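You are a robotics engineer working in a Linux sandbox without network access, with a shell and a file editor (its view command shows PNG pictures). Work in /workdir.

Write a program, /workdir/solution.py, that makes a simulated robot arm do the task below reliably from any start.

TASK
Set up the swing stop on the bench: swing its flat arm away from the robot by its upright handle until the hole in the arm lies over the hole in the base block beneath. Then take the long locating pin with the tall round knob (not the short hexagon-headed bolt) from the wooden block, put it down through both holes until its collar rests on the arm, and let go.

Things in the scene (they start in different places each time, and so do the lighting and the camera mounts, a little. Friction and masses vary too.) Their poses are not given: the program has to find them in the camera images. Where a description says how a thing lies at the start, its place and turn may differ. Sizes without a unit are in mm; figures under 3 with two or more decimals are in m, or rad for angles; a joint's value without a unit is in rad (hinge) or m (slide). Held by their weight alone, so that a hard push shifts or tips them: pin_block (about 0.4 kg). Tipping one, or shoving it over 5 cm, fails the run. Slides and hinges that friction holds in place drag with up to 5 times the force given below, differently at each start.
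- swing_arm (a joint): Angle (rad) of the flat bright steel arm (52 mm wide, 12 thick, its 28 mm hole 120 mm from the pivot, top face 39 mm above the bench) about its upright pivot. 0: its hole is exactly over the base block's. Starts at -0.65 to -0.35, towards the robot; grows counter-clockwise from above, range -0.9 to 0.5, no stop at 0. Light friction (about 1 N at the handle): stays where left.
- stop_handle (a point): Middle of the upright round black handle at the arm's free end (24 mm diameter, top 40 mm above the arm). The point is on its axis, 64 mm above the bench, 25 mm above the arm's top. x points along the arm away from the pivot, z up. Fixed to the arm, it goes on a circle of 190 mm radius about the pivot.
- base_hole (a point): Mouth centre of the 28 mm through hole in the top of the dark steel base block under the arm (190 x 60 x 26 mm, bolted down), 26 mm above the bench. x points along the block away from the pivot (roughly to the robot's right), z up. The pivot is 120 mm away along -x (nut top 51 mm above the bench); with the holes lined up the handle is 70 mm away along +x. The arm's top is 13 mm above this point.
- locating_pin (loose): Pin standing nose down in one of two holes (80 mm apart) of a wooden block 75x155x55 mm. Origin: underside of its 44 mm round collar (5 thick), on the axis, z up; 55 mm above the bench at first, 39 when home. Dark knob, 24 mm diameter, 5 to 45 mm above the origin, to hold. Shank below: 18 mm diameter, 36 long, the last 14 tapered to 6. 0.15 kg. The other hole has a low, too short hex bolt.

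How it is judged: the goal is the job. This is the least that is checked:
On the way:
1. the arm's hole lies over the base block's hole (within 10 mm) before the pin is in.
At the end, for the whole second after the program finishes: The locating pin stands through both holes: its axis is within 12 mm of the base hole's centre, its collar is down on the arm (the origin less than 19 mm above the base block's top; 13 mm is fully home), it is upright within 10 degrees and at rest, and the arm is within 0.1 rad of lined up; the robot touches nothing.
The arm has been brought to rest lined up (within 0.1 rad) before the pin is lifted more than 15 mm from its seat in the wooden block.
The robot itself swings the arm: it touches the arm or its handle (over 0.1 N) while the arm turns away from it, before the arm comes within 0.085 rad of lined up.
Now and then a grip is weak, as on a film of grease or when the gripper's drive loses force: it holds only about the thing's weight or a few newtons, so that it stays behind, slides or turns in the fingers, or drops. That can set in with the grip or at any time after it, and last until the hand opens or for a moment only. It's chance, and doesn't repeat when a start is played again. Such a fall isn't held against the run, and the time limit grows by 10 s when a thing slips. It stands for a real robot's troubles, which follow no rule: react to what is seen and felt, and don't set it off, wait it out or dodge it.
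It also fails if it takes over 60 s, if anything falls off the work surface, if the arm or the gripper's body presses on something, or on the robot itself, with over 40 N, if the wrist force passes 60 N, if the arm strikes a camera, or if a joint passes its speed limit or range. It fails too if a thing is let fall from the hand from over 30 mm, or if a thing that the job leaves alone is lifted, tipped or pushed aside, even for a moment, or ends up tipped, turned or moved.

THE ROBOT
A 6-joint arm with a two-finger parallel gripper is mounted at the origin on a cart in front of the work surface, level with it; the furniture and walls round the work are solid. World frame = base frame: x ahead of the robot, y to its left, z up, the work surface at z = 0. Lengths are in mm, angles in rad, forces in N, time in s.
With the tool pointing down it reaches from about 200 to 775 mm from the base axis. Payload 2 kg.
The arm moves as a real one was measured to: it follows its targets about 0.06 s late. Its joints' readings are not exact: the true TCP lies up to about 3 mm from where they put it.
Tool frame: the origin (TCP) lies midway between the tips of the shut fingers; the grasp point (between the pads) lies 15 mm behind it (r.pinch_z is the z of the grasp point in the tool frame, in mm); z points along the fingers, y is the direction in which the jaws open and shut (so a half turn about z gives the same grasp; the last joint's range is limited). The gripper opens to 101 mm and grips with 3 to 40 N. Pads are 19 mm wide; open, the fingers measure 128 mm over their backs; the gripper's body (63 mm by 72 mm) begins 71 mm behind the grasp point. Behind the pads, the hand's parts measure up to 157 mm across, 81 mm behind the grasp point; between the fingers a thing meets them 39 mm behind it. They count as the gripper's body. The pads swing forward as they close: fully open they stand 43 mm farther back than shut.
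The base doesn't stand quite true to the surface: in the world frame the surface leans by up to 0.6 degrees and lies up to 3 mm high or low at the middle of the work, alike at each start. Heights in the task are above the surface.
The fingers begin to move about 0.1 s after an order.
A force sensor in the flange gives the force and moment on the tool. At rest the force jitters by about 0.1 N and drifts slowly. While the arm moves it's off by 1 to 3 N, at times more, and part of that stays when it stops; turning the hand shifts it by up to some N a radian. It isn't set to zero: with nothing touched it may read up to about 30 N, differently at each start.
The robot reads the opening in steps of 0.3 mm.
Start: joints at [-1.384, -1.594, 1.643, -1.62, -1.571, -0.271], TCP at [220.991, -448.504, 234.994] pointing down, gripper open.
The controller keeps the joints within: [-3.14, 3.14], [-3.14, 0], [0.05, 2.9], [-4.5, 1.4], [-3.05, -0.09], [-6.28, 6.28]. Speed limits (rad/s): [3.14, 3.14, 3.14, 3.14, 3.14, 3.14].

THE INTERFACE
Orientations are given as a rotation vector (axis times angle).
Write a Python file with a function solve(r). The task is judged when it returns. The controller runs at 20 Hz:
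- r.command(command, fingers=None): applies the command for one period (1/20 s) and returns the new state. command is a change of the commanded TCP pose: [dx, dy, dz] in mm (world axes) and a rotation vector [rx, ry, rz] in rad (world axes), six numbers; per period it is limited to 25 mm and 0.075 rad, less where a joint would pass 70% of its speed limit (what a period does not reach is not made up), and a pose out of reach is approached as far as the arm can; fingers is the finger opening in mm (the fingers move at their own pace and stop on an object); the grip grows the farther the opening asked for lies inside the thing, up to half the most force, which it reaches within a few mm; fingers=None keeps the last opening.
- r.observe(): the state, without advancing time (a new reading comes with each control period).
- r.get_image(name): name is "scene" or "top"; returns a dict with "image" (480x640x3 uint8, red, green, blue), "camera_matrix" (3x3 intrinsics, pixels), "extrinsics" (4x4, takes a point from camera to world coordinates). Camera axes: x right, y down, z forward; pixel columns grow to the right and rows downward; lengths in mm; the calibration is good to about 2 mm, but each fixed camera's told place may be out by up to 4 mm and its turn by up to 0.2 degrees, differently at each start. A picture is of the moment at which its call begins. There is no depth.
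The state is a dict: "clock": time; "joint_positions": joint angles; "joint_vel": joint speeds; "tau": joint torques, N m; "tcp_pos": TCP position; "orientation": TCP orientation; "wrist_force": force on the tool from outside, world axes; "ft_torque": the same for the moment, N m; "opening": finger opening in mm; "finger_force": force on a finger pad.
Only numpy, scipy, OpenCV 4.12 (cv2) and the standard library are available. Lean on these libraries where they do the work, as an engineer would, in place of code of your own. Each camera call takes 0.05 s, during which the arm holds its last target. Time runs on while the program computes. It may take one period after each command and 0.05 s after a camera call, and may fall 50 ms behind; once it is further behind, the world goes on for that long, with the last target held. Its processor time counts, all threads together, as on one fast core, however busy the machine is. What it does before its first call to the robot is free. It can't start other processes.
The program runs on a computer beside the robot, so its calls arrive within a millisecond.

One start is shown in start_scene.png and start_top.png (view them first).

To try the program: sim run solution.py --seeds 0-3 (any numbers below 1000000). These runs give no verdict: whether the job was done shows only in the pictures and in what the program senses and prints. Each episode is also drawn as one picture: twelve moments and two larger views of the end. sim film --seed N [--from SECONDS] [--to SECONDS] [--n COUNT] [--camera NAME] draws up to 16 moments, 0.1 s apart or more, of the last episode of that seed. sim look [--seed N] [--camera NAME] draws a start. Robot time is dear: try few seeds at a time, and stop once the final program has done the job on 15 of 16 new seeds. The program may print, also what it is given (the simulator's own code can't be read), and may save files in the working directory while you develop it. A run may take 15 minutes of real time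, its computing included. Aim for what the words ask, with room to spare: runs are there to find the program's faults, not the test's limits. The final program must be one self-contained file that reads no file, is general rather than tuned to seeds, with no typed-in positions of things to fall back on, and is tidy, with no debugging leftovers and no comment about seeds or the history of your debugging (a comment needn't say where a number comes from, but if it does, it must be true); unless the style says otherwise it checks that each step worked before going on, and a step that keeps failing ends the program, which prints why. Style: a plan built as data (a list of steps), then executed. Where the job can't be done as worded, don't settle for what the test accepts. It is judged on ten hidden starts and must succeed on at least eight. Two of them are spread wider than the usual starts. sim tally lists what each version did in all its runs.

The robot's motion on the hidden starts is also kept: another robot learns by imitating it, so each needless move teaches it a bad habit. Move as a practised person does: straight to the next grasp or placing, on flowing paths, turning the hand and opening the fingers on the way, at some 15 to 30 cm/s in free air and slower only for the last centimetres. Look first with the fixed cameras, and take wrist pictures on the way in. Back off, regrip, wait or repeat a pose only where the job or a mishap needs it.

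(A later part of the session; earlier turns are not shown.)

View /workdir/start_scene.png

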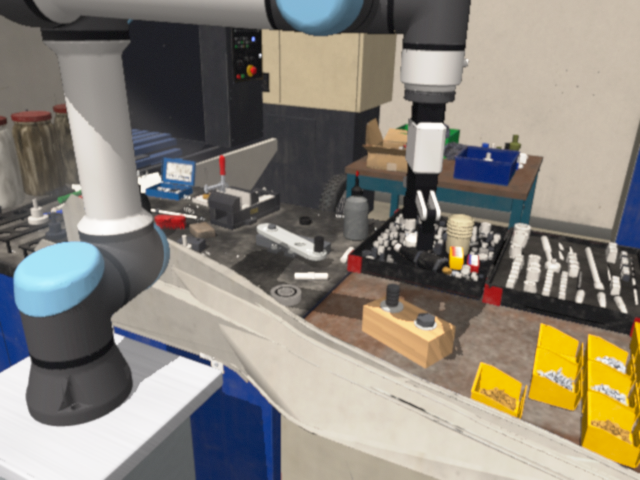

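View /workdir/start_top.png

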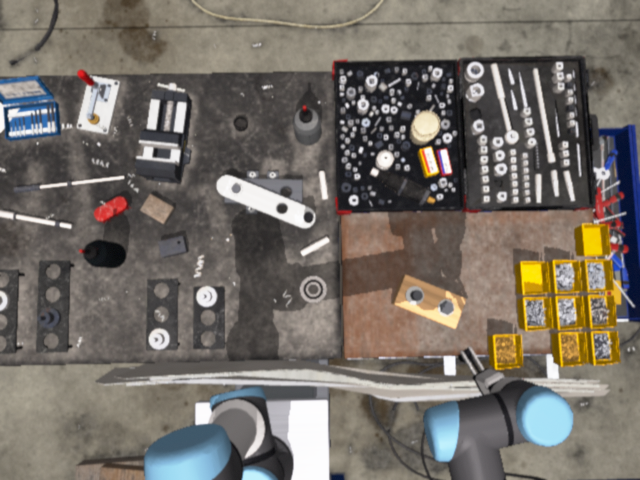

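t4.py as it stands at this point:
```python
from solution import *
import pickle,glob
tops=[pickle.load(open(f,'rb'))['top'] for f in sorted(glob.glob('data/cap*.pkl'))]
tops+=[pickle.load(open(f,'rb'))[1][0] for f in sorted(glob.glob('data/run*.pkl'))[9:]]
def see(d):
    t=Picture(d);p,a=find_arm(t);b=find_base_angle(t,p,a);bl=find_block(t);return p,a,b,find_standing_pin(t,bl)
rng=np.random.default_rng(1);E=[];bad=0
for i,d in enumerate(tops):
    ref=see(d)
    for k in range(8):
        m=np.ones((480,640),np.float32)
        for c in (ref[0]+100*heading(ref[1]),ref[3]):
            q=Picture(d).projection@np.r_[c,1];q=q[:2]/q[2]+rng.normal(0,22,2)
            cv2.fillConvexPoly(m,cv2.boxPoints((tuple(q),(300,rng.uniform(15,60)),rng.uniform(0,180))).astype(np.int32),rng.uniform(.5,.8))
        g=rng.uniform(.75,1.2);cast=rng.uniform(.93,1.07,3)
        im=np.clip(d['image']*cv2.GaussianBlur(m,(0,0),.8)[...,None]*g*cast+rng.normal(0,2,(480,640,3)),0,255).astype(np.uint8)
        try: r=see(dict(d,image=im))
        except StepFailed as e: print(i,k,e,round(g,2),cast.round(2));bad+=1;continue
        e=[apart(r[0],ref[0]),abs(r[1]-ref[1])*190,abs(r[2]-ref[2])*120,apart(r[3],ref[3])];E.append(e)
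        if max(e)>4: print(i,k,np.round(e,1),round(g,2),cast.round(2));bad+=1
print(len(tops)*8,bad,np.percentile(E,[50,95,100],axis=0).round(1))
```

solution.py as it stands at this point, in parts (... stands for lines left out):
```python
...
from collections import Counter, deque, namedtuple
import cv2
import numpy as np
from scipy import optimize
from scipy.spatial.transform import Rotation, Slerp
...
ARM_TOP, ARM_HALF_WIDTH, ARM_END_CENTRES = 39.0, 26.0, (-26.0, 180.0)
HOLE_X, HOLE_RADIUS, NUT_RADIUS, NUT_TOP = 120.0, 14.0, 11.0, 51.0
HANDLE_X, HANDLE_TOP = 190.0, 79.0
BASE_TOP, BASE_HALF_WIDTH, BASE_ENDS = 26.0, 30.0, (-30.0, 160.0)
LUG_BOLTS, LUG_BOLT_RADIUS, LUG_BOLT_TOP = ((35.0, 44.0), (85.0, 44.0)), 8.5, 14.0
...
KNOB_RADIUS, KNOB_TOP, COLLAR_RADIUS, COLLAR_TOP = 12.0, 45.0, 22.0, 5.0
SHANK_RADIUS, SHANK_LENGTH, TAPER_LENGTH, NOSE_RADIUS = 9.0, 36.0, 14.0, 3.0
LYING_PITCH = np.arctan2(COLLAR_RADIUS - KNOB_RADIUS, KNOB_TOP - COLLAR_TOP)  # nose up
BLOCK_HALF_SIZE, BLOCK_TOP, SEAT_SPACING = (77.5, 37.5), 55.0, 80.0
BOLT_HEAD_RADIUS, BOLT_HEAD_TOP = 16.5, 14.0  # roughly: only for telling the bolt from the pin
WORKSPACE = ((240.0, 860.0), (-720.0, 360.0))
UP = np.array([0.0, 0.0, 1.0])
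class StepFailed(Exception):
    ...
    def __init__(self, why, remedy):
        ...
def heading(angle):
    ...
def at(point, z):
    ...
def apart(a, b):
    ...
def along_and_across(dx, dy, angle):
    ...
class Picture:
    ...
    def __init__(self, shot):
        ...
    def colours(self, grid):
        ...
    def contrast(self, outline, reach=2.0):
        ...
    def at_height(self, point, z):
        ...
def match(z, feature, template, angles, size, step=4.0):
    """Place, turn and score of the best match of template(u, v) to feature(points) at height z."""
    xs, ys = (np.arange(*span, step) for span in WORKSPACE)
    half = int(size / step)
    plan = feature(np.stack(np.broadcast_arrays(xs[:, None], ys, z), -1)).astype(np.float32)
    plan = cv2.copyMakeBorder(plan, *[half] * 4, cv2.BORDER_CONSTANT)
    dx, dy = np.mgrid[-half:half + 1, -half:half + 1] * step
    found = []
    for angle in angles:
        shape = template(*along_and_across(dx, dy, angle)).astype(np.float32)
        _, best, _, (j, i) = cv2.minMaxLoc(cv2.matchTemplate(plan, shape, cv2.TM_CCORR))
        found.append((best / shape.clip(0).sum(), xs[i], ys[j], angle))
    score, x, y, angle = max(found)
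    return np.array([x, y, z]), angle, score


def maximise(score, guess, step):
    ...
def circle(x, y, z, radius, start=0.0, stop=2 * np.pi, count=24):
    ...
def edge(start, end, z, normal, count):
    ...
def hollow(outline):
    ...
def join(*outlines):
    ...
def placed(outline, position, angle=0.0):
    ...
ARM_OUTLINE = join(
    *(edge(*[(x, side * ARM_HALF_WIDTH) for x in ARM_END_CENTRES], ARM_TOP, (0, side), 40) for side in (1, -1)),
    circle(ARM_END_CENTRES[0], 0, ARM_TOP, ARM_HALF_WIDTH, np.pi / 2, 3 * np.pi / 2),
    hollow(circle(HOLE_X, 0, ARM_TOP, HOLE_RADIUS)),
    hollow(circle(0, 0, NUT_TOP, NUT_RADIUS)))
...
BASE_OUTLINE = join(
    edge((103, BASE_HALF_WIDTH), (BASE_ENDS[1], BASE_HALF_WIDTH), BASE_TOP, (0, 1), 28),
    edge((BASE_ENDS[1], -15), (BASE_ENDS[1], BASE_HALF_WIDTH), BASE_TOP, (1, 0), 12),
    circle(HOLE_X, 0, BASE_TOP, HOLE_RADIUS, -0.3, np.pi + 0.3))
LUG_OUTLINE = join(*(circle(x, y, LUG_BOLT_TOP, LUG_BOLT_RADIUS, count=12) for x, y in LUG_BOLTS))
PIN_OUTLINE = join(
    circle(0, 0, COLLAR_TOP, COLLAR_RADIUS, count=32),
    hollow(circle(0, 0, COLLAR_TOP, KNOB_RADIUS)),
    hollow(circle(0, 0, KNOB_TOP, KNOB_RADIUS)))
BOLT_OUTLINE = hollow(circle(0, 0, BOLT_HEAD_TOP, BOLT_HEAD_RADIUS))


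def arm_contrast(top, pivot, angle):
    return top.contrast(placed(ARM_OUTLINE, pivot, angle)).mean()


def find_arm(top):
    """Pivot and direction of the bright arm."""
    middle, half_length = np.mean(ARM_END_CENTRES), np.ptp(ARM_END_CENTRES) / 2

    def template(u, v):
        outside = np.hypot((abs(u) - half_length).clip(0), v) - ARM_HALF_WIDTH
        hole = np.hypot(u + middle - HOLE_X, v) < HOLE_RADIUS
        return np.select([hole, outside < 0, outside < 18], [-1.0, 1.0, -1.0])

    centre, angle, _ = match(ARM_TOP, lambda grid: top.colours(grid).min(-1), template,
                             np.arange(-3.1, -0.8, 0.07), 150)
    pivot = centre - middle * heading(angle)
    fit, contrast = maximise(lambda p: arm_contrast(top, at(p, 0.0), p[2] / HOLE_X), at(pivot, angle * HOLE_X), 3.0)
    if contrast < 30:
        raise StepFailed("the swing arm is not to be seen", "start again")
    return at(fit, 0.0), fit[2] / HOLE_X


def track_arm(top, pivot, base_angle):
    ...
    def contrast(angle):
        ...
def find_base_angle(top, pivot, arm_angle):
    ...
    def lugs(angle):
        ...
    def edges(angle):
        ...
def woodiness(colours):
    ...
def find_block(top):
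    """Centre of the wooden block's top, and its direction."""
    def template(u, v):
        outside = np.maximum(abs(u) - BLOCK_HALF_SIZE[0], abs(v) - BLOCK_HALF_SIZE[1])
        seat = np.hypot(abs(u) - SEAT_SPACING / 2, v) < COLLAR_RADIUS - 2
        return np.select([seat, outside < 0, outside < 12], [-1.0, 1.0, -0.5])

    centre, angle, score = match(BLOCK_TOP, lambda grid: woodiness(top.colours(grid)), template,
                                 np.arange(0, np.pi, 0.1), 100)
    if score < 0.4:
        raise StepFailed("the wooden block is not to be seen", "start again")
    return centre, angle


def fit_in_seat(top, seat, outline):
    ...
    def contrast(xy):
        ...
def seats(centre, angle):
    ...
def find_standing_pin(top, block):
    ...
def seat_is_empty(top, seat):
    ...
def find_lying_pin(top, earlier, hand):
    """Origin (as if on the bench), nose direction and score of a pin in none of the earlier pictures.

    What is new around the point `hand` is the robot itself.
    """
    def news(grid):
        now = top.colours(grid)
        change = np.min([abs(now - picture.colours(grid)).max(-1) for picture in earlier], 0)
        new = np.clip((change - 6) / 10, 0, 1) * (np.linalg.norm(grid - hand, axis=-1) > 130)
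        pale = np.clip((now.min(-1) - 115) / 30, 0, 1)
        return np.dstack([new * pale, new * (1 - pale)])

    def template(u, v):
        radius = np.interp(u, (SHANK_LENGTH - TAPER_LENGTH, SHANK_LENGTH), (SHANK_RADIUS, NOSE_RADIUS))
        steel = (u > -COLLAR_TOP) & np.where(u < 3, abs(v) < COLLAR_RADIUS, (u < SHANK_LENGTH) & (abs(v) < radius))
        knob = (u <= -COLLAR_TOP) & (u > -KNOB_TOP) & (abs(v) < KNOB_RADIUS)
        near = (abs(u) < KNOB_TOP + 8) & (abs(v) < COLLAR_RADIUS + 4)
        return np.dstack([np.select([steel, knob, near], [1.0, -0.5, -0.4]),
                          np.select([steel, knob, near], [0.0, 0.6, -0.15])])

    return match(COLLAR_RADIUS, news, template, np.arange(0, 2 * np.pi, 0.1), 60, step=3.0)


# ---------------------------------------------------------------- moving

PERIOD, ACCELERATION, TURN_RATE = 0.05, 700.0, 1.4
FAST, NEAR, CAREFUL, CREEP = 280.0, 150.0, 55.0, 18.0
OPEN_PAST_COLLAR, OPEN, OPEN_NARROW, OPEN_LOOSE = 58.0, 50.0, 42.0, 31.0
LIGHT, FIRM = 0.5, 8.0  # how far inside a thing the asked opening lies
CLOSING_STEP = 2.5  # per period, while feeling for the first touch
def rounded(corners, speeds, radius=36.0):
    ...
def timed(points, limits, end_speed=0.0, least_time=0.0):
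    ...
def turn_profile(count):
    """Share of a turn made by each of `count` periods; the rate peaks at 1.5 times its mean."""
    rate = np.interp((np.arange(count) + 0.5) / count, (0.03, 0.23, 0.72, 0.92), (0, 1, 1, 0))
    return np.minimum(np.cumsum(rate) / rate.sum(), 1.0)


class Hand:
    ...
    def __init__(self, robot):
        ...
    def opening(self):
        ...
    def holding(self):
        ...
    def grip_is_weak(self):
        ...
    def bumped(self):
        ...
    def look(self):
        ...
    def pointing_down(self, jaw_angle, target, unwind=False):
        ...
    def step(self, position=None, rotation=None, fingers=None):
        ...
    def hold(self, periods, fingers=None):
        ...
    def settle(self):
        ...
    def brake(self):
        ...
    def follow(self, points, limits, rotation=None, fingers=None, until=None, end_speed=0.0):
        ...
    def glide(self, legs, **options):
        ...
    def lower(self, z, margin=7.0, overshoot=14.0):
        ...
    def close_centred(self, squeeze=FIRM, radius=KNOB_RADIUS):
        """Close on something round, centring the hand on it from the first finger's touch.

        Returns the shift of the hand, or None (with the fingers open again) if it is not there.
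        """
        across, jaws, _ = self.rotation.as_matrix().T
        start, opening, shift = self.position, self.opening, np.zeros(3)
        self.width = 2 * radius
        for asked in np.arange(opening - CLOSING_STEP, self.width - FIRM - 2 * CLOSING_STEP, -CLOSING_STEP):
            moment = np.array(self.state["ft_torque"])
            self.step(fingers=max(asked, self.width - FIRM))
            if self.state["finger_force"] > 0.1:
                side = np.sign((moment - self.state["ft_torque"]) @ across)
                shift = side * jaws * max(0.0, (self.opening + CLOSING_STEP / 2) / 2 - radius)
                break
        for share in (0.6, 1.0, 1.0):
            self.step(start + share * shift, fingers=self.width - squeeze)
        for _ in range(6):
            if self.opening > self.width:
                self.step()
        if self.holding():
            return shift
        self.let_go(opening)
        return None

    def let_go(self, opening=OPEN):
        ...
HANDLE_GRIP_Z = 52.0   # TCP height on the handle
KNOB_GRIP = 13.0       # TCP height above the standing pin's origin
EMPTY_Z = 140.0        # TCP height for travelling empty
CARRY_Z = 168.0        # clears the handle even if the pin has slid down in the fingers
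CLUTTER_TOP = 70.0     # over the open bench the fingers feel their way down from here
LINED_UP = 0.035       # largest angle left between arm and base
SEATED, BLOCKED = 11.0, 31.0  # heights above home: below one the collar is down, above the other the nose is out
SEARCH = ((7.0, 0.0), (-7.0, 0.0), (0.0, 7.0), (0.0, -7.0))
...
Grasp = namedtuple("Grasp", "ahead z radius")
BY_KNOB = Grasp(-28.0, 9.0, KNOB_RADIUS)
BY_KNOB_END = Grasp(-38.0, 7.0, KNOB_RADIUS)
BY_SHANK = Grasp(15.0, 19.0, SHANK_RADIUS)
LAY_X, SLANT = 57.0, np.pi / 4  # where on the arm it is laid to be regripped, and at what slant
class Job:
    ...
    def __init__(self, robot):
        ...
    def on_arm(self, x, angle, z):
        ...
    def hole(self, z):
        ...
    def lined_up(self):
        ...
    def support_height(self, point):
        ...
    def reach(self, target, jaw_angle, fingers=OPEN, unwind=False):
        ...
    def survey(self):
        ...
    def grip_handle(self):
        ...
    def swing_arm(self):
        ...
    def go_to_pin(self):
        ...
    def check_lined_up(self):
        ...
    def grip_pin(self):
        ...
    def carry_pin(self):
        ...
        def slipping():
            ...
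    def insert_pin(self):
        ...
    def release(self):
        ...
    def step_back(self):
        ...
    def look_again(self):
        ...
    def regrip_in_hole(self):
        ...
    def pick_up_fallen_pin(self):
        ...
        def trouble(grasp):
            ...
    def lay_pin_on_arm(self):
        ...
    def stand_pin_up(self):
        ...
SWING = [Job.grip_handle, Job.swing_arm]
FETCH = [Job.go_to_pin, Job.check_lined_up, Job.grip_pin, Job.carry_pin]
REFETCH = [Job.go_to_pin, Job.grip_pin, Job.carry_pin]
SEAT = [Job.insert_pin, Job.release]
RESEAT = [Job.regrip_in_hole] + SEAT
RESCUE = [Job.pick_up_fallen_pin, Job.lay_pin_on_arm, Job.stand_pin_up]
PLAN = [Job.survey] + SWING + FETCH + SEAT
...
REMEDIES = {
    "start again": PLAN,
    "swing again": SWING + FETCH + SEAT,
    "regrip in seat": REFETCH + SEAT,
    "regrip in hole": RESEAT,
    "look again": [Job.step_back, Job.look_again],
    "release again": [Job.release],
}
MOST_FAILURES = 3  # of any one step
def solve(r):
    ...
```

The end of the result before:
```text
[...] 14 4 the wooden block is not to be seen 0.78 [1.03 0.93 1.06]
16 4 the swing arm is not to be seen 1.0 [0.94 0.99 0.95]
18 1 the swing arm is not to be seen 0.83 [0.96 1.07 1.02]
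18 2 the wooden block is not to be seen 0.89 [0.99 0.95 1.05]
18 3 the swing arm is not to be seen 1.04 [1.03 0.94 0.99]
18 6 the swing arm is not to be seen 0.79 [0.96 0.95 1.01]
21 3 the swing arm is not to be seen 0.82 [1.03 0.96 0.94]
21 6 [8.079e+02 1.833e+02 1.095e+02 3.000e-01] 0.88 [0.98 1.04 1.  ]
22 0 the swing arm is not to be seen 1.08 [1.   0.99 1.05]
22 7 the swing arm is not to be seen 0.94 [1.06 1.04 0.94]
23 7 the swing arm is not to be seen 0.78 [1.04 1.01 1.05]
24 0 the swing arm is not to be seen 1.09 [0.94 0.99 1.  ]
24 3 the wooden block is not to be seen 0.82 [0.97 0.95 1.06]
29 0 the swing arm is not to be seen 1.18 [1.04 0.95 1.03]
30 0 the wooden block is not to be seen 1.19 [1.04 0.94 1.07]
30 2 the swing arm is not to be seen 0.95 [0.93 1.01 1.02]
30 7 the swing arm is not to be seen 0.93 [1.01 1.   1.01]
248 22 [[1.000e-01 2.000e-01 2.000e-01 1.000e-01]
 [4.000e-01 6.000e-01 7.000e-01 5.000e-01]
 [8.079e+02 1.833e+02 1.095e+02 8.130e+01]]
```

```bash
cd /workdir; python3 - <<'E'
s=open('solution.py').read()
def rep(a,b,n=1):
    global s
    assert s.count(a)==n,(a,s.count(a))
    s=s.replace(a,b)
rep("cv2.BORDER_CONSTANT","cv2.BORDER_REPLICATE")
rep('''    centre, angle, _ = match(ARM_TOP, lambda grid: top.colours(grid).min(-1), template,
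                             np.arange(-3.1, -0.8, 0.07), 150)
''','''    def brightness(grid):
        """Capped, so that an arm in shadow still counts as bright."""
        grey = top.colours(grid).min(-1)
        return np.minimum(grey, 2 * np.median(grey))

    centre, angle, _ = match(ARM_TOP, brightness, template, np.arange(-3.1, -0.8, 0.07), 150)
''')
rep("if score < 0.4:","if score < 0.2:")
rep("if contrast < 30:","if contrast < 25:")
open('solution.py','w').write(s)
E
python3 t4.py
```

```text
0 0 the swing arm is not to be seen 1.09 [1.01 0.98 1.04]
0 1 the swing arm is not to be seen 1.09 [1.04 0.97 1.  ]
0 2 the swing arm is not to be seen 0.94 [0.98 1.07 0.94]
0 3 the swing arm is not to be seen 1.06 [0.98 0.99 0.94]
0 5 the swing arm is not to be seen 0.76 [1.02 1.02 1.01]
0 6 the swing arm is not to be seen 0.81 [1.01 1.04 1.01]
2 0 the swing arm is not to be seen 1.03 [1.02 1.   1.  ]
3 0 the swing arm is not to be seen 0.93 [1.07 1.05 0.96]
3 3 the swing arm is not to be seen 0.85 [1.06 0.94 1.03]
4 4 the swing arm is not to be seen 0.97 [1.02 0.94 0.96]
4 6 the base block is not to be seen 1.09 [0.98 1.03 0.99]
8 4 the swing arm is not to be seen 0.87 [0.95 1.02 1.  ]
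8 5 the swing arm is not to be seen 0.87 [1.07 1.04 1.04]
8 7 the swing arm is not to be seen 0.88 [1.03 1.06 1.03]
9 0 [ 0.2  0.1  0.4 81.3] 1.14 [0.94 0.99 0.99]
10 0 the base block is not to be seen 1.05 [1.06 1.04 0.98]
10 2 the swing arm is not to be seen 1.04 [0.97 1.   0.96]
13 6 the swing arm is not to be seen 0.77 [0.99 1.02 1.04]
13 7 the swing arm is not to be seen 1.17 [1.02 0.95 1.01]
14 4 [0.00e+00 2.00e-01 4.00e-01 4.08e+02] 0.78 [1.03 0.93 1.06]
15 3 the swing arm is not to be seen 1.17 [0.96 0.96 1.02]
15 5 the swing arm is not to be seen 0.87 [1.07 1.07 1.  ]
18 1 the swing arm is not to be seen 0.83 [0.96 1.07 1.02]
18 2 the pin is not to be seen in the wooden block 0.89 [0.99 0.95 1.05]
18 6 the swing arm is not to be seen 0.79 [0.96 0.95 1.01]
19 0 the swing arm is not to be seen 0.78 [1.02 1.07 1.  ]
19 1 the swing arm is not to be seen 1.16 [0.94 1.05 1.04]
19 5 the swing arm is not to be seen 1.16 [0.96 1.01 1.  ]
19 6 the swing arm is not to be seen 0.86 [1.04 1.   1.02]
21 1 the swing arm is not to be seen 0.76 [1.02 0.98 1.02]
21 3 the swing arm is not to be seen 0.82 [1.03 0.96 0.94]
21 5 the swing arm is not to be seen 1.02 [0.96 1.01 1.  ]
21 6 the swing arm is not to be seen 0.88 [0.98 1.04 1.  ]
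26 0 the swing arm is not to be seen 0.81 [1.02 1.02 0.94]
26 6 the swing arm is not to be seen 0.87 [0.99 0.99 1.02]
28 1 the swing arm is not to be seen 0.94 [0.98 1.06 0.97]
28 4 the swing arm is not to be seen 1.15 [0.96 1.   0.98]
28 5 the swing arm is not to be seen 0.76 [1.04 1.05 0.93]
28 6 the swing arm is not to be seen 0.85 [1.   1.04 1.07]
30 0 [5.000e-01 7.000e-01 4.000e-01 4.121e+02] 1.19 [1.04 0.94 1.07]
30 2 [5.848e+02 1.398e+02 1.199e+02 1.000e-01] 0.95 [0.93 1.01 1.02]
30 7 [5.851e+02 1.393e+02 1.243e+02 3.000e-01] 0.93 [1.01 1.   1.01]
248 42 [[1.000e-01 2.000e-01 2.000e-01 1.000e-01]
 [4.000e-01 6.000e-01 7.000e-01 6.000e-01]
 [5.851e+02 1.398e+02 1.243e+02 4.121e+02]]
```

```bash
cd /workdir; python3 - <<'E'
s=open('solution.py').read()
def rep(a,b,n=1):
    global s
    assert s.count(a)==n,(a,s.count(a))
    s=s.replace(a,b)
a=s.index('    def brightness(grid)');b=s.index('    fit, contrast = maximise')
s=s[:a]+'''    matches = match(ARM_TOP, lambda grid: top.colours(grid).min(-1), template, np.arange(-3.1, -0.8, 0.05), 150)
    pivot, angle = max(((at(centre - middle * heading(angle), 0.0), angle) for centre, angle, _ in matches),
                       key=lambda pose: arm_contrast(top, *pose, reach=6.0))
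'''+s[b:]
rep('''def arm_contrast(top, pivot, angle):
    return top.contrast(placed(ARM_OUTLINE, pivot, angle)).mean()''','''def arm_contrast(top, pivot, angle, reach=2.0):
    return top.contrast(placed(ARM_OUTLINE, pivot, angle), reach).mean()''')
rep('''    """Place, turn and score of the best match of template(u, v) to feature(points) at height z."""''','''    """Match template(u, v) to feature(points) at height z: (place, angle, score) per angle, best first."""''')
rep('''        found.append((best / shape.clip(0).sum(), xs[i], ys[j], angle))
    score, x, y, angle = max(found)
    return np.array([x, y, z]), angle, score
''','''        found.append((np.array([xs[i], ys[j], z]), angle, best / shape.clip(0).sum()))
    return sorted(found, key=lambda result: -result[2])
''')
rep("np.arange(0, np.pi, 0.1), 100)","np.arange(0, np.pi, 0.1), 100)[0]")
rep("60, step=3.0)","60, step=3.0)[0]")
rep("if score < 0.2:","if score < 0.35:")
open('solution.py','w').write(s)
E
python3 t4.py; sed -i 's/BORDER_REPLICATE/BORDER_CONSTANT/' solution.py; python3 t4.py
```

```text
2 4 the wooden block is not to be seen 0.86 [0.95 0.94 1.06]
3 3 the wooden block is not to be seen 0.85 [1.06 0.94 1.03]
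9 0 [ 0.   0.4  0.5 81.3] 1.14 [0.94 0.99 0.99]
14 4 the wooden block is not to be seen 0.78 [1.03 0.93 1.06]
18 2 the pin is not to be seen in the wooden block 0.89 [0.99 0.95 1.05]
30 0 the wooden block is not to be seen 1.19 [1.04 0.94 1.07]
248 6 [[ 0.1  0.2  0.2  0.1]
 [ 0.4  0.6  0.6  0.5]
 [ 0.8  1.1  1.2 81.3]]
2 4 the wooden block is not to be seen 0.86 [0.95 0.94 1.06]
3 3 the wooden block is not to be seen 0.85 [1.06 0.94 1.03]
9 0 [ 0.   0.4  0.5 81.3] 1.14 [0.94 0.99 0.99]
14 4 the wooden block is not to be seen 0.78 [1.03 0.93 1.06]
21 3 the base block is not to be seen 0.82 [1.03 0.96 0.94]
30 0 the wooden block is not to be seen 1.19 [1.04 0.94 1.07]
248 6 [[ 0.1  0.2  0.2  0.1]
 [ 0.4  0.6  0.6  0.5]
 [ 0.8  1.1  1.2 81.3]]
```

```bash
cd /workdir; sed -i 's/BORDER_CONSTANT/BORDER_REPLICATE/' solution.py; awk 'length>120{print FILENAME": "FNR}' solution.py; python3 -m pyflakes solution.py 2>&1 | head -3; sed -n '/^# -* the job/,$p' solution.py; sed -n '/^def find_arm/,/^def track/p' solution.py
```

```text
# ---------------------------------------------------------------- the job

HANDLE_GRIP_Z = 52.0   # TCP height on the handle
KNOB_GRIP = 13.0       # TCP height above the standing pin's origin
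EMPTY_Z = 140.0        # TCP height for travelling empty
CARRY_Z = 168.0        # clears the handle even if the pin has slid down in the fingers
CLUTTER_TOP = 70.0     # over the open bench the fingers feel their way down from here
LINED_UP = 0.035       # largest angle left between arm and base
SEATED, BLOCKED = 11.0, 31.0  # heights above home: below one the collar is down, above the other the nose is out
SEARCH = ((7.0, 0.0), (-7.0, 0.0), (0.0, 7.0), (0.0, -7.0))

# Grasps on a lying pin: place from its origin towards its nose, TCP height above its support, radius.
Grasp = namedtuple("Grasp", "ahead z radius")
BY_KNOB = Grasp(-28.0, 9.0, KNOB_RADIUS)
BY_KNOB_END = Grasp(-38.0, 7.0, KNOB_RADIUS)
BY_SHANK = Grasp(15.0, 19.0, SHANK_RADIUS)
LAY_X, SLANT = 57.0, np.pi / 4  # where on the arm it is laid to be regripped, and at what slant


class Job:
    """What is known of the scene, and the steps that work on it."""

    def __init__(self, robot):
        self.hand = Hand(robot)
        self.pinch = -robot.pinch_z
        self.lookout = self.hand.position
        jaws = self.hand.rotation.as_matrix()[:, 1]
        self.lookout_jaws = np.arctan2(jaws[1], jaws[0])
        self.offset = np.zeros(3)  # robot's minus camera's coordinates of a point
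        self.grip = None           # TCP minus the origin of the pin held upright
        self.pictures = []
        self.pivot = self.arm_angle = self.base_angle = None
        self.block = self.seat = self.fallen = self.grasp = None
        self.grasps_tried = Counter()

    def on_arm(self, x, angle, z):
        return at(self.pivot + self.offset + x * heading(angle), z)

    def hole(self, z):
        return self.on_arm(HOLE_X, (self.arm_angle + self.base_angle) / 2, z)

    def lined_up(self):
        return abs(self.arm_angle - self.base_angle) < LINED_UP

    def support_height(self, point):
        """Height of what lies under a point: the wooden block, the arm, the base or the bench."""
        for origin, angle, (start, end), half_width, z in (
                (*self.block, (-BLOCK_HALF_SIZE[0], BLOCK_HALF_SIZE[0]), BLOCK_HALF_SIZE[1], BLOCK_TOP),
                (self.pivot, self.arm_angle, np.add(ARM_END_CENTRES, (-20, 20)), ARM_HALF_WIDTH, ARM_TOP),
                (self.pivot, self.base_angle, BASE_ENDS, BASE_HALF_WIDTH, BASE_TOP)):
            u, v = along_and_across(*(point - origin)[:2], angle)
            if start < u < end and abs(v) < half_width:
                return z
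        return 0.0

    def reach(self, target, jaw_angle, fingers=OPEN, unwind=False):
        """Rise if need be, cross over with the fingers opening, and come down on `target`."""
        hand = self.hand
        rotation = hand.pointing_down(jaw_angle, target, unwind)
        legs = [(target, NEAR)]
        if apart(target, hand.position) > 8 or (rotation * hand.rotation.inv()).magnitude() > 0.3:
            legs.insert(0, (at(target, EMPTY_Z), FAST))
            if hand.position[2] < EMPTY_Z:
                legs.insert(0, (at(hand.position, EMPTY_Z), FAST))
        if hand.glide(legs, rotation=rotation, fingers=fingers, until=hand.bumped):
            hand.glide([(hand.position + 20 * UP, NEAR)])
            raise StepFailed("the hand met something on its way", "look again")

    # The usual steps.

    def survey(self):
        top = self.hand.look()
        self.pivot, self.arm_angle = find_arm(top)
        self.base_angle = find_base_angle(top, self.pivot, self.arm_angle)
        self.block = find_block(top)
        self.seat = find_standing_pin(top, self.block)
        self.pictures = [top]

    def grip_handle(self):
        """The jaws close across the base block: the direction in which the arm has to be right."""
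        self.reach(self.on_arm(HANDLE_X, self.arm_angle, HANDLE_GRIP_Z), self.base_angle + np.pi / 2)
        shift = self.hand.close_centred(LIGHT)
        if shift is None:
            raise StepFailed("the handle is not between the fingers", "look again")
        self.offset += shift

    def swing_arm(self):
        """The round handle turns between the lightly closed pads."""
        hand = self.hand
        arc = np.array([self.on_arm(HANDLE_X, angle, HANDLE_GRIP_Z)
                        for angle in np.linspace(self.arm_angle, self.base_angle, 60)])
        free = hand.forces[-1]
        failed = hand.follow(arc, np.full(len(arc), NEAR),
                             until=lambda: not hand.holding() or np.linalg.norm(hand.forces[-1] - free) > 30)
        hand.hold(1)
        hand.let_go()
        if failed:
            raise StepFailed("the arm did not follow the hand", "look again")
        self.arm_angle = self.base_angle

    def go_to_pin(self):
        """The jaws close along the base block: the direction that the handle left unmeasured."""
        self.reach(self.seat + self.offset + KNOB_GRIP * UP, self.base_angle)

    def check_lined_up(self):
        top = self.hand.look()
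        self.arm_angle = track_arm(top, self.pivot, self.base_angle)
        if not self.lined_up():
            raise StepFailed(f"the arm is {self.arm_angle - self.base_angle:.2f} rad out of line", "swing again")
        self.pictures.append(top)

    def grip_pin(self):
        shift = self.hand.close_centred()
        if shift is None:
            raise StepFailed("the knob is not between the fingers", "look again")
        self.offset += shift
        self.grip = KNOB_GRIP * UP

    def carry_pin(self):
        hand, start = self.hand, self.hand.position
        above = self.hole(ARM_TOP + SHANK_LENGTH + 25) + self.grip

        def slipping():
            over_seat = apart(hand.position, start) < 0.5 and hand.position[2] < 120
            return not hand.holding() or over_seat and hand.grip_is_weak()

        if not hand.glide([(at(start, CARRY_Z), FAST), (at(above, CARRY_Z), FAST), (above, NEAR)],
                          until=slipping, end_speed=CAREFUL):
            return
        lost_at = hand.position
        hand.brake()
        if apart(lost_at, start) < 4:
            if hand.holding():
                hand.lower(start[2], margin=2.0, overshoot=0.0)
            hand.let_go()
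            raise StepFailed("the grip gave way as the pin was lifted", "regrip in seat")
        hand.let_go()
        raise StepFailed("the pin fell", "regrip in hole" if apart(lost_at, above) < 2 else "look again")

    def insert_pin(self):
        hand, home = self.hand, self.hole(ARM_TOP) + self.grip
        height = hand.lower(home[2])
        for nudge in SEARCH:
            if height < BLOCKED or not hand.holding():
                break
            clear = hand.position[2] + 8
            hand.glide([(at(hand.position, clear), CAREFUL), (at(home[:2] + nudge, clear), CAREFUL)])
            height = hand.lower(home[2])
        if not hand.holding():
            hand.let_go(OPEN_NARROW)
            raise StepFailed("the pin slid out of the fingers", "regrip in hole")
        if height >= BLOCKED:
            raise StepFailed("the pin does not enter the hole", "give up")
        if height >= SEATED:
            hand.let_go(OPEN_NARROW)
            raise StepFailed(f"the hand stopped {height:.0f} mm high", "regrip in hole")

    def release(self):
        hand = self.hand
        hand.let_go(OPEN_NARROW)
        if hand.holding():
            raise StepFailed("the fingers have not opened", "release again")
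        hand.glide([(hand.position + 60 * UP, NEAR)])

    # Steps that only a mishap calls for.

    def step_back(self):
        """Return to the starting place, from where the top camera sees the whole bench."""
        hand = self.hand
        legs = [(self.lookout, FAST)]
        if hand.position[2] < CLUTTER_TOP - 25:  # clear of the clutter before turning or opening wider
            hand.glide([(at(hand.position, CLUTTER_TOP), NEAR)])
        if hand.position[2] < CARRY_Z - 10:
            legs.insert(0, (at(hand.position, CARRY_Z), FAST))
        hand.glide(legs, rotation=hand.pointing_down(self.lookout_jaws, self.lookout, unwind=True), fingers=OPEN)
        hand.settle()

    def look_again(self):
        """Find the arm and the pin afresh, and return the steps that are left to do."""
        top = self.hand.look()
        self.arm_angle = track_arm(top, self.pivot, self.base_angle)
        self.block = find_block(top)
        seat = min(seats(*self.block), key=lambda seat: apart(seat, self.seat))
        if not seat_is_empty(top, seat):
            self.seat, _ = fit_in_seat(top, seat, PIN_OUTLINE)
            self.pictures.append(top)
            return REFETCH + SEAT if self.lined_up() else SWING + FETCH + SEAT
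        origin, nose_angle, score = find_lying_pin(top, self.pictures, top.at_height(self.lookout, COLLAR_RADIUS))
        if score < 0.3:
            return RESEAT
        support = self.support_height(origin)
        self.fallen = top.at_height(origin, support + COLLAR_RADIUS), nose_angle, support
        return RESCUE + SEAT if self.lined_up() else SWING + REMEDIES["look again"]

    def regrip_in_hole(self):
        """A pin that is home shows its knob at the right height, and does not give when pressed."""
        hand = self.hand
        target = self.hole(ARM_TOP + KNOB_GRIP + 3)
        self.reach(at(target, np.clip(hand.position[2], target[2], target[2] + 30)), self.base_angle, OPEN_NARROW)
        hand.lower(target[2], margin=12.0, overshoot=0.0)
        if hand.close_centred() is None:
            raise StepFailed("the pin is not in the hole", "look again")
        self.grip = KNOB_GRIP * UP

    def pick_up_fallen_pin(self):
        """By the grasp that leaves the fingers most room and has failed least."""
        hand = self.hand
        origin, nose_angle, support = self.fallen
        nose, side = heading(nose_angle), heading(nose_angle + np.pi / 2)

        def trouble(grasp):
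            fingers = [origin + (grasp.ahead + u) * nose + v * side for u in (-12, 12) for v in (-36, -22, 22, 36)]
            return sum(self.support_height(point) > support for point in fingers) + 2 * self.grasps_tried[grasp]

        self.grasp = grasp = min((BY_KNOB, BY_SHANK, BY_KNOB_END), key=trouble)
        self.grasps_tried[grasp] += 1
        place = origin + self.offset + grasp.ahead * nose
        by_handle = apart(place, self.on_arm(HANDLE_X, self.arm_angle, 0.0)) < 70
        above = at(place, max(support + 45, HANDLE_TOP + 8 if by_handle else CLUTTER_TOP))
        self.reach(above, nose_angle + np.pi / 2, 2 * grasp.radius + 12, unwind=True)
        if hand.lower(support + grasp.z, margin=above[2], overshoot=0.0) > 0:
            hand.glide([(hand.position + 2.5 * UP, CAREFUL)])
        if hand.close_centred(radius=grasp.radius) is not None:
            hand.glide([(at(hand.position, above[2]), NEAR)], until=lambda: not hand.holding())
        if not hand.holding():
            raise StepFailed("the fallen pin did not come up", "look again")

    def lay_pin_on_arm(self):
        """Lay it along the flat arm with its nose towards the pivot."""
        hand = self.hand
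        place = self.on_arm(LAY_X - self.grasp.ahead, self.arm_angle, ARM_TOP + self.grasp.z)
        turn = Rotation.from_rotvec((self.arm_angle + np.pi - self.fallen[1]) * UP)
        if hand.glide([(at(hand.position, EMPTY_Z), FAST), (at(place, EMPTY_Z), FAST), (place + 35 * UP, NEAR)],
                      rotation=turn * hand.rotation, until=lambda: not hand.holding(), end_speed=CAREFUL):
            hand.brake()
            raise StepFailed("the pin fell", "look again")
        hand.lower(place[2], margin=15.0, overshoot=4.0)
        hand.hold(8, OPEN_PAST_COLLAR if self.grasp is BY_SHANK else OPEN_LOOSE)

    def stand_pin_up(self):
        """Regrip the knob at a slant, so that the hand can turn the pin upright over the hole."""
        hand = self.hand
        dip = np.cross(heading(self.arm_angle), UP)  # turning about this axis lowers the nose
        origin = self.on_arm(LAY_X, self.arm_angle, ARM_TOP + COLLAR_RADIUS)
        knob = self.on_arm(LAY_X - BY_KNOB.ahead, self.arm_angle, ARM_TOP + BY_KNOB.z + self.pinch)
        slanted = Rotation.from_rotvec(-SLANT * dip) * hand.rotation
        hand.glide([(knob + self.pinch * slanted.apply(UP), CAREFUL)], rotation=slanted)
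        if hand.close_centred() is None:
            raise StepFailed("the pin rolled away", "look again")
        upright = Rotation.from_rotvec((np.pi / 2 + LYING_PITCH) * dip)
        self.grip = upright.apply(hand.position - origin)
        above = self.hole(ARM_TOP + SHANK_LENGTH + 20) + self.grip
        hand.glide([(at(hand.position, EMPTY_Z), NEAR), (at(above, EMPTY_Z), NEAR)], rotation=upright * hand.rotation)
        hand.glide([(above, NEAR)], end_speed=CAREFUL)
        if not hand.holding():
            raise StepFailed("the pin fell", "look again")


SWING = [Job.grip_handle, Job.swing_arm]
FETCH = [Job.go_to_pin, Job.check_lined_up, Job.grip_pin, Job.carry_pin]
REFETCH = [Job.go_to_pin, Job.grip_pin, Job.carry_pin]
SEAT = [Job.insert_pin, Job.release]
RESEAT = [Job.regrip_in_hole] + SEAT
RESCUE = [Job.pick_up_fallen_pin, Job.lay_pin_on_arm, Job.stand_pin_up]

PLAN = [Job.survey] + SWING + FETCH + SEAT

# The steps that replace the rest of the plan when a check fails.
REMEDIES = {
    "start again": PLAN,
    "swing again": SWING + FETCH + SEAT,
    "regrip in seat": REFETCH + SEAT,
    "regrip in hole": RESEAT,
    "look again": [Job.step_back, Job.look_again],
    "release again": [Job.release],
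}
MOST_FAILURES = 3  # of any one step


def solve(r):
    job, steps, failures = Job(r), deque(PLAN), Counter()
    while steps:
        step = steps.popleft()
        try:
            steps.extend(step(job) or ())
        except StepFailed as failure:
            failures[step] += 1
            print(f"{step.__name__}: {failure}")
            if failures[step] >= MOST_FAILURES or failure.remedy not in REMEDIES:
                print(f"Stopping: {step.__name__} keeps failing.")
                return
            steps = deque(REMEDIES[failure.remedy])
    print("Done: the pin is home.")
def find_arm(top):
    """Pivot and direction of the bright arm."""
    middle, half_length = np.mean(ARM_END_CENTRES), np.ptp(ARM_END_CENTRES) / 2

    def template(u, v):
        outside = np.hypot((abs(u) - half_length).clip(0), v) - ARM_HALF_WIDTH
        hole = np.hypot(u + middle - HOLE_X, v) < HOLE_RADIUS
        return np.select([hole, outside < 0, outside < 18], [-1.0, 1.0, -1.0])

    matches = match(ARM_TOP, lambda grid: top.colours(grid).min(-1), template, np.arange(-3.1, -0.8, 0.05), 150)
    pivot, angle = max(((at(centre - middle * heading(angle), 0.0), angle) for centre, angle, _ in matches),
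                       key=lambda pose: arm_contrast(top, *pose, reach=6.0))
    fit, contrast = maximise(lambda p: arm_contrast(top, at(p, 0.0), p[2] / HOLE_X), at(pivot, angle * HOLE_X), 3.0)
    if contrast < 25:
        raise StepFailed("the swing arm is not to be seen", "start again")
    return at(fit, 0.0), fit[2] / HOLE_X


def track_arm(top, pivot, base_angle):
```

```bash
cd /workdir; python3 - <<'E'
s=open('solution.py').read()
def rep(a,b,n=1):
    global s
    assert s.count(a)==n,(a,s.count(a))
    s=s.replace(a,b)
rep("            if self.opening > self.width:\n","            if self.opening > self.width or self.state[\"finger_force\"] <= 0:\n")
rep('''        support = self.support_height(origin)
''','''        if not self.lined_up():
            raise StepFailed("the falling pin has knocked the arm out of line", "swing and look")
        support = self.support_height(origin)
''')
rep('''return RESCUE + SEAT if self.lined_up() else SWING + REMEDIES["look again"]''','return RESCUE + SEAT')
rep('''RESCUE = [Job.pick''','''LOOK = [Job.step_back, Job.look_again]
RESCUE = [Job.pick''')
rep('''    "look again": [Job.step_back, Job.look_again],
''','''    "look again": LOOK,
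    "swing and look": SWING + LOOK,
''')
rep("peaks at 1.5 times","peaks at about 1.5 times")
rep('''# The steps that replace the rest of the plan when a check fails.''','''# The steps that replace the rest of the plan when a check fails; "give up" has none.''')
rep('''raise StepFailed("the pin does not enter the hole", "give up")''','''raise StepFailed("the pin enters the hole from none of the places tried", "give up")''')
rep('''        legs = [(self.lookout, FAST)]
        if hand.position[2] < CLUTTER_TOP - 25:  # clear of the clutter before turning or opening wider
            hand.glide([(at(hand.position, CLUTTER_TOP), NEAR)])
''','''        if hand.position[2] < CLUTTER_TOP - 25:  # clear of the clutter before turning or opening wider
            hand.glide([(at(hand.position, CLUTTER_TOP), NEAR)])
        legs = [(self.lookout, FAST)]
''')
open('solution.py','w').write(s)
E
sim run solution.py --seeds 1000-1007
```

```text
seed 1000: ran (13.21 s, 0.06 s of it while the program computed)
  peaks (forces smoothed over 0.04 s; joint_speed as a share of its limit): {'wrist_N': 11.92, 'joint_speed': 0.3}
  printed:
    Done: the pin is home.
seed 1001: ran (14.25 s, 0.05 s of it while the program computed)
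  peaks (forces smoothed over 0.04 s; joint_speed as a share of its limit): {'wrist_N': 11.57, 'joint_speed': 0.27}
  printed:
    Done: the pin is home.
seed 1002: ran (14.11 s, 0.06 s of it while the program computed)
  peaks (forces smoothed over 0.04 s; joint_speed as a share of its limit): {'wrist_N': 15.6, 'joint_speed': 0.29}
  printed:
    Done: the pin is home.
seed 1003: ran (13.26 s, 0.06 s of it while the program computed)
  peaks (forces smoothed over 0.04 s; joint_speed as a share of its limit): {'wrist_N': 10.79, 'joint_speed': 0.29}
  printed:
    Done: the pin is home.
seed 1004: ran (13.16 s, 0.06 s of it while the program computed)
  peaks (forces smoothed over 0.04 s; joint_speed as a share of its limit): {'wrist_N': 14.33, 'joint_speed': 0.31}
  printed:
    Done: the pin is home.
seed 1005: ran (13.0 s, 0.05 s of it while the program computed)
  peaks (forces smoothed over 0.04 s; joint_speed as a share of its limit): {'wrist_N': 17.61, 'joint_speed': 0.31}
  printed:
    Done: the pin is home.
seed 1006: ran (13.7 s)
  peaks (forces smoothed over 0.04 s; joint_speed as a share of its limit): {'wrist_N': 10.44, 'joint_speed': 0.28}
  printed:
    Done: the pin is home.
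seed 1007: ran (13.11 s, 0.06 s of it while the program computed)
  peaks (forces smoothed over 0.04 s; joint_speed as a share of its limit): {'wrist_N': 15.55, 'joint_speed': 0.32}
  printed:
    Done: the pin is home.
seed 1000 drawn, picture: /workdir/pics/film_49_1000.png
seed 1001 drawn, picture: /workdir/pics/film_49_1001.png
seed 1002 drawn, picture: /workdir/pics/film_49_1002.png
seed 1003 drawn, picture: /workdir/pics/film_49_1003.png
seed 1004 drawn, picture: /workdir/pics/film_49_1004.png
seed 1005 drawn, picture: /workdir/pics/film_49_1005.png
seed 1006 drawn, picture: /workdir/pics/film_49_1006.png
seed 1007 drawn, picture: /workdir/pics/film_49_1007.png
8 run
```

```bash
cd /workdir; sim run solution.py --seeds 1008-1015 | grep -v drawn; python3 - <<'E'
import cv2,glob,numpy as np
o=[]
for s in range(1000,1016):
    im=cv2.imread(glob.glob(f'pics/film_*_{s}.png')[0])[835:975,780:1060]
    im=cv2.convertScaleAbs(cv2.resize(im,None,fx=1.75,fy=1.75,interpolation=cv2.INTER_CUBIC),alpha=1.7);cv2.putText(im,str(s),(5,20),0,.7,(0,255,0),2);o.append(im)
cv2.imwrite('z1.png',np.vstack([np.hstack(o[i:i+4]) for i in range(0,16,4)]))
E
```

View /workdir/z1.png

```text
seed 1008: ran (12.8 s, 0.05 s of it while the program computed)
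  peaks (forces smoothed over 0.04 s; joint_speed as a share of its limit): {'wrist_N': 13.17, 'joint_speed': 0.34}
  printed:
    Done: the pin is home.
seed 1009: ran (13.81 s, 0.06 s of it while the program computed)
  peaks (forces smoothed over 0.04 s; joint_speed as a share of its limit): {'wrist_N': 12.51, 'joint_speed': 0.28}
  printed:
    Done: the pin is home.
seed 1010: ran (13.36 s, 0.06 s of it while the program computed)
  peaks (forces smoothed over 0.04 s; joint_speed as a share of its limit): {'wrist_N': 18.16, 'joint_speed': 0.32}
  printed:
    Done: the pin is home.
seed 1011: ran (13.55 s, 0.05 s of it while the program computed)
  peaks (forces smoothed over 0.04 s; joint_speed as a share of its limit): {'wrist_N': 12.5, 'joint_speed': 0.3}
  printed:
    Done: the pin is home.
seed 1012: ran (13.8 s, 0.05 s of it while the program computed)
  peaks (forces smoothed over 0.04 s; joint_speed as a share of its limit): {'wrist_N': 16.43, 'joint_speed': 0.26}
  printed:
    Done: the pin is home.
seed 1013: ran (13.4 s, 0.05 s of it while the program computed)
  peaks (forces smoothed over 0.04 s; joint_speed as a share of its limit): {'wrist_N': 10.2, 'joint_speed': 0.31}
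  printed:
    Done: the pin is home.
seed 1014: ran (13.66 s, 0.06 s of it while the program computed)
  peaks (forces smoothed over 0.04 s; joint_speed as a share of its limit): {'wrist_N': 16.85, 'joint_speed': 0.26}
  printed:
    Done: the pin is home.
seed 1015: ran (13.66 s, 0.06 s of it while the program computed)
  peaks (forces smoothed over 0.04 s; joint_speed as a share of its limit): {'wrist_N': 13.5, 'joint_speed': 0.29}
  printed:
    Done: the pin is home.
8 run
```

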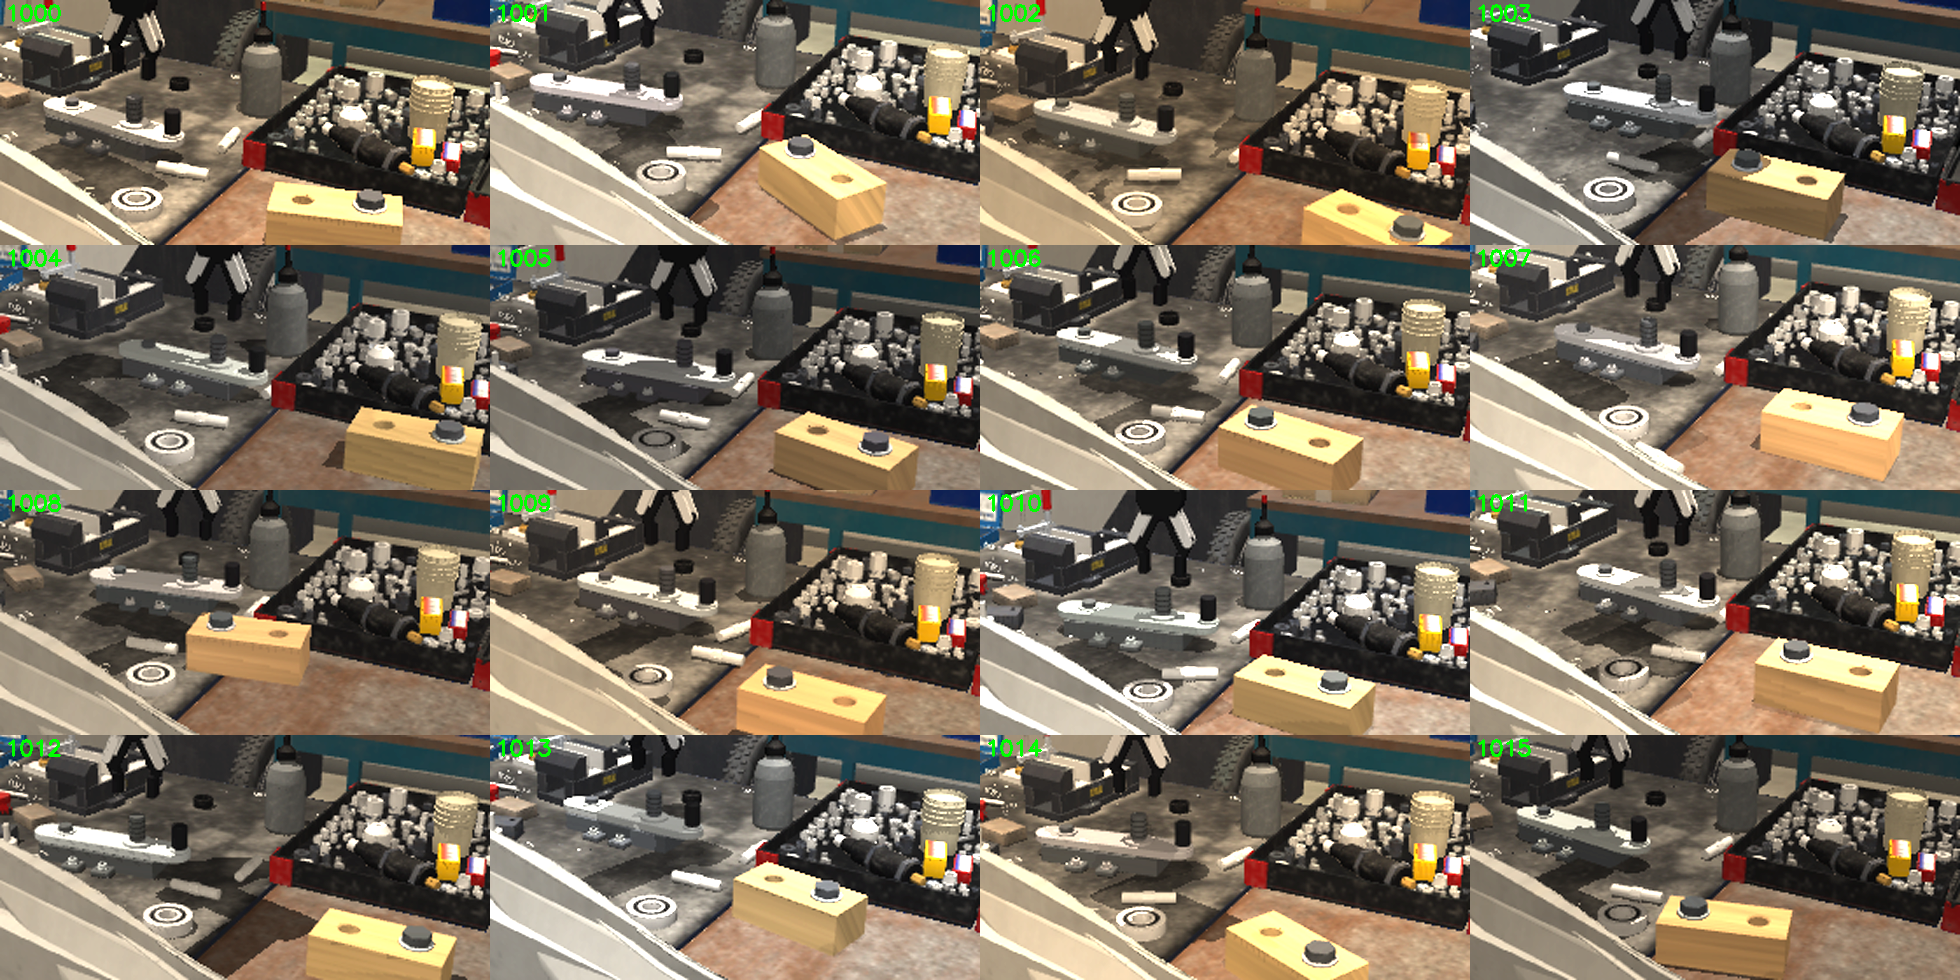

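```bash
cd /workdir; python3 - <<'E'
from solution import *
import pickle,glob
class Fake:
    pinch_z=-15
    def __init__(s,ims): s.ims=iter(ims); s.st=ims[0]['state']
    def observe(s): return s.st
    def get_image(s,n): return next(s.ims)
for f in ['1799224614732','1799224422846','1799224365829']:
    ims=pickle.load(open(f'data/run_{f}.pkl','rb'))[1]; j=Job(Fake(ims)); j.survey(); j.check_lined_up(); print([s.__name__ for s in j.look_again()], j.fallen)
for f in sorted(glob.glob('data/run*'))[:9]:
    ims=pickle.load(open(f,'rb'))[1];a,b=Picture(ims[0]),Picture(ims[-2]);bl=find_block(a);p=find_standing_pin(a,bl);s=max(seats(*bl),key=lambda s:apart(s,p))
    print(round(apart(fit_in_seat(a,s,BOLT_OUTLINE)[0],fit_in_seat(b,s,BOLT_OUTLINE)[0]),1),end=' ')
E
echo; sim tally; grep -nE "seed|debug|open\(" solution.py; wc -l solution.py
```

```text
['pick_up_fallen_pin', 'lay_pin_on_arm', 'stand_pin_up', 'insert_pin', 'release'] (array([ 537., -102.,   22.]), np.float64(5.6000000000000005), 0.0)
['pick_up_fallen_pin', 'lay_pin_on_arm', 'stand_pin_up', 'insert_pin', 'release'] (array([ 459., -102.,   22.]), np.float64(5.4), 0.0)
['pick_up_fallen_pin', 'lay_pin_on_arm', 'stand_pin_up', 'insert_pin', 'release'] (array([ 537., -126.,   22.]), np.float64(4.4), 0.0)
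0.4 0.1 0.0 1.8 0.4 0.1 0.0 0.1 0.3 
versions 1-2: 12 runs
version 3, dev.py: 1 runs, on seeds 0; peak wrist force 16 N, highest fall 0 mm, largest shift of a thing to be left alone 0 mm
version 4, dev.py: 8 runs, on seeds 1-8; peak wrist force 17 N, highest fall 0 mm, largest shift of a thing to be left alone 0 mm
version 5, dev.py: 8 runs, on seeds 20-27; peak wrist force 5 N, highest fall 98 mm, largest shift of a thing to be left alone 54 mm
version 6, dev.py: 3 runs, on seeds 30-32; peak wrist force 23 N, highest fall 98 mm, largest shift of a thing to be left alone 1 mm
version 7, dev.py: 1 runs, on seeds 30; peak wrist force 8 N, highest fall 98 mm, largest shift of a thing to be left alone 0 mm
version 8, dev.py: 1 runs, on seeds 30; peak wrist force 8 N, highest fall 98 mm, largest shift of a thing to be left alone 0 mm
version 9, dev.py: 3 runs, on seeds 33-35; peak wrist force 35 N, highest fall 76 mm, largest shift of a thing to be left alone 141 mm
version 10, dev1.py: 1 runs, on seeds 36; peak wrist force 30 N, highest fall 1 mm, largest shift of a thing to be left alone 0 mm
version 11, dev2.py: 1 runs, on seeds 37; peak wrist force 21 N, highest fall 0 mm, largest shift of a thing to be left alone 0 mm
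version 12, dev3.py: 1 runs, on seeds 38; peak wrist force 28 N, highest fall 0 mm, largest shift of a thing to be left alone 0 mm
version 13, dev4.py: 1 runs, on seeds 33; peak wrist force 24 N, highest fall 76 mm, largest shift of a thing to be left alone 67 mm
version 14, solution.py as it stands: 16 runs, on seeds 1000-1015; peak wrist force 18 N, highest fall 0 mm, largest shift of a thing to be left alone 0 mm
751 solution.py
```

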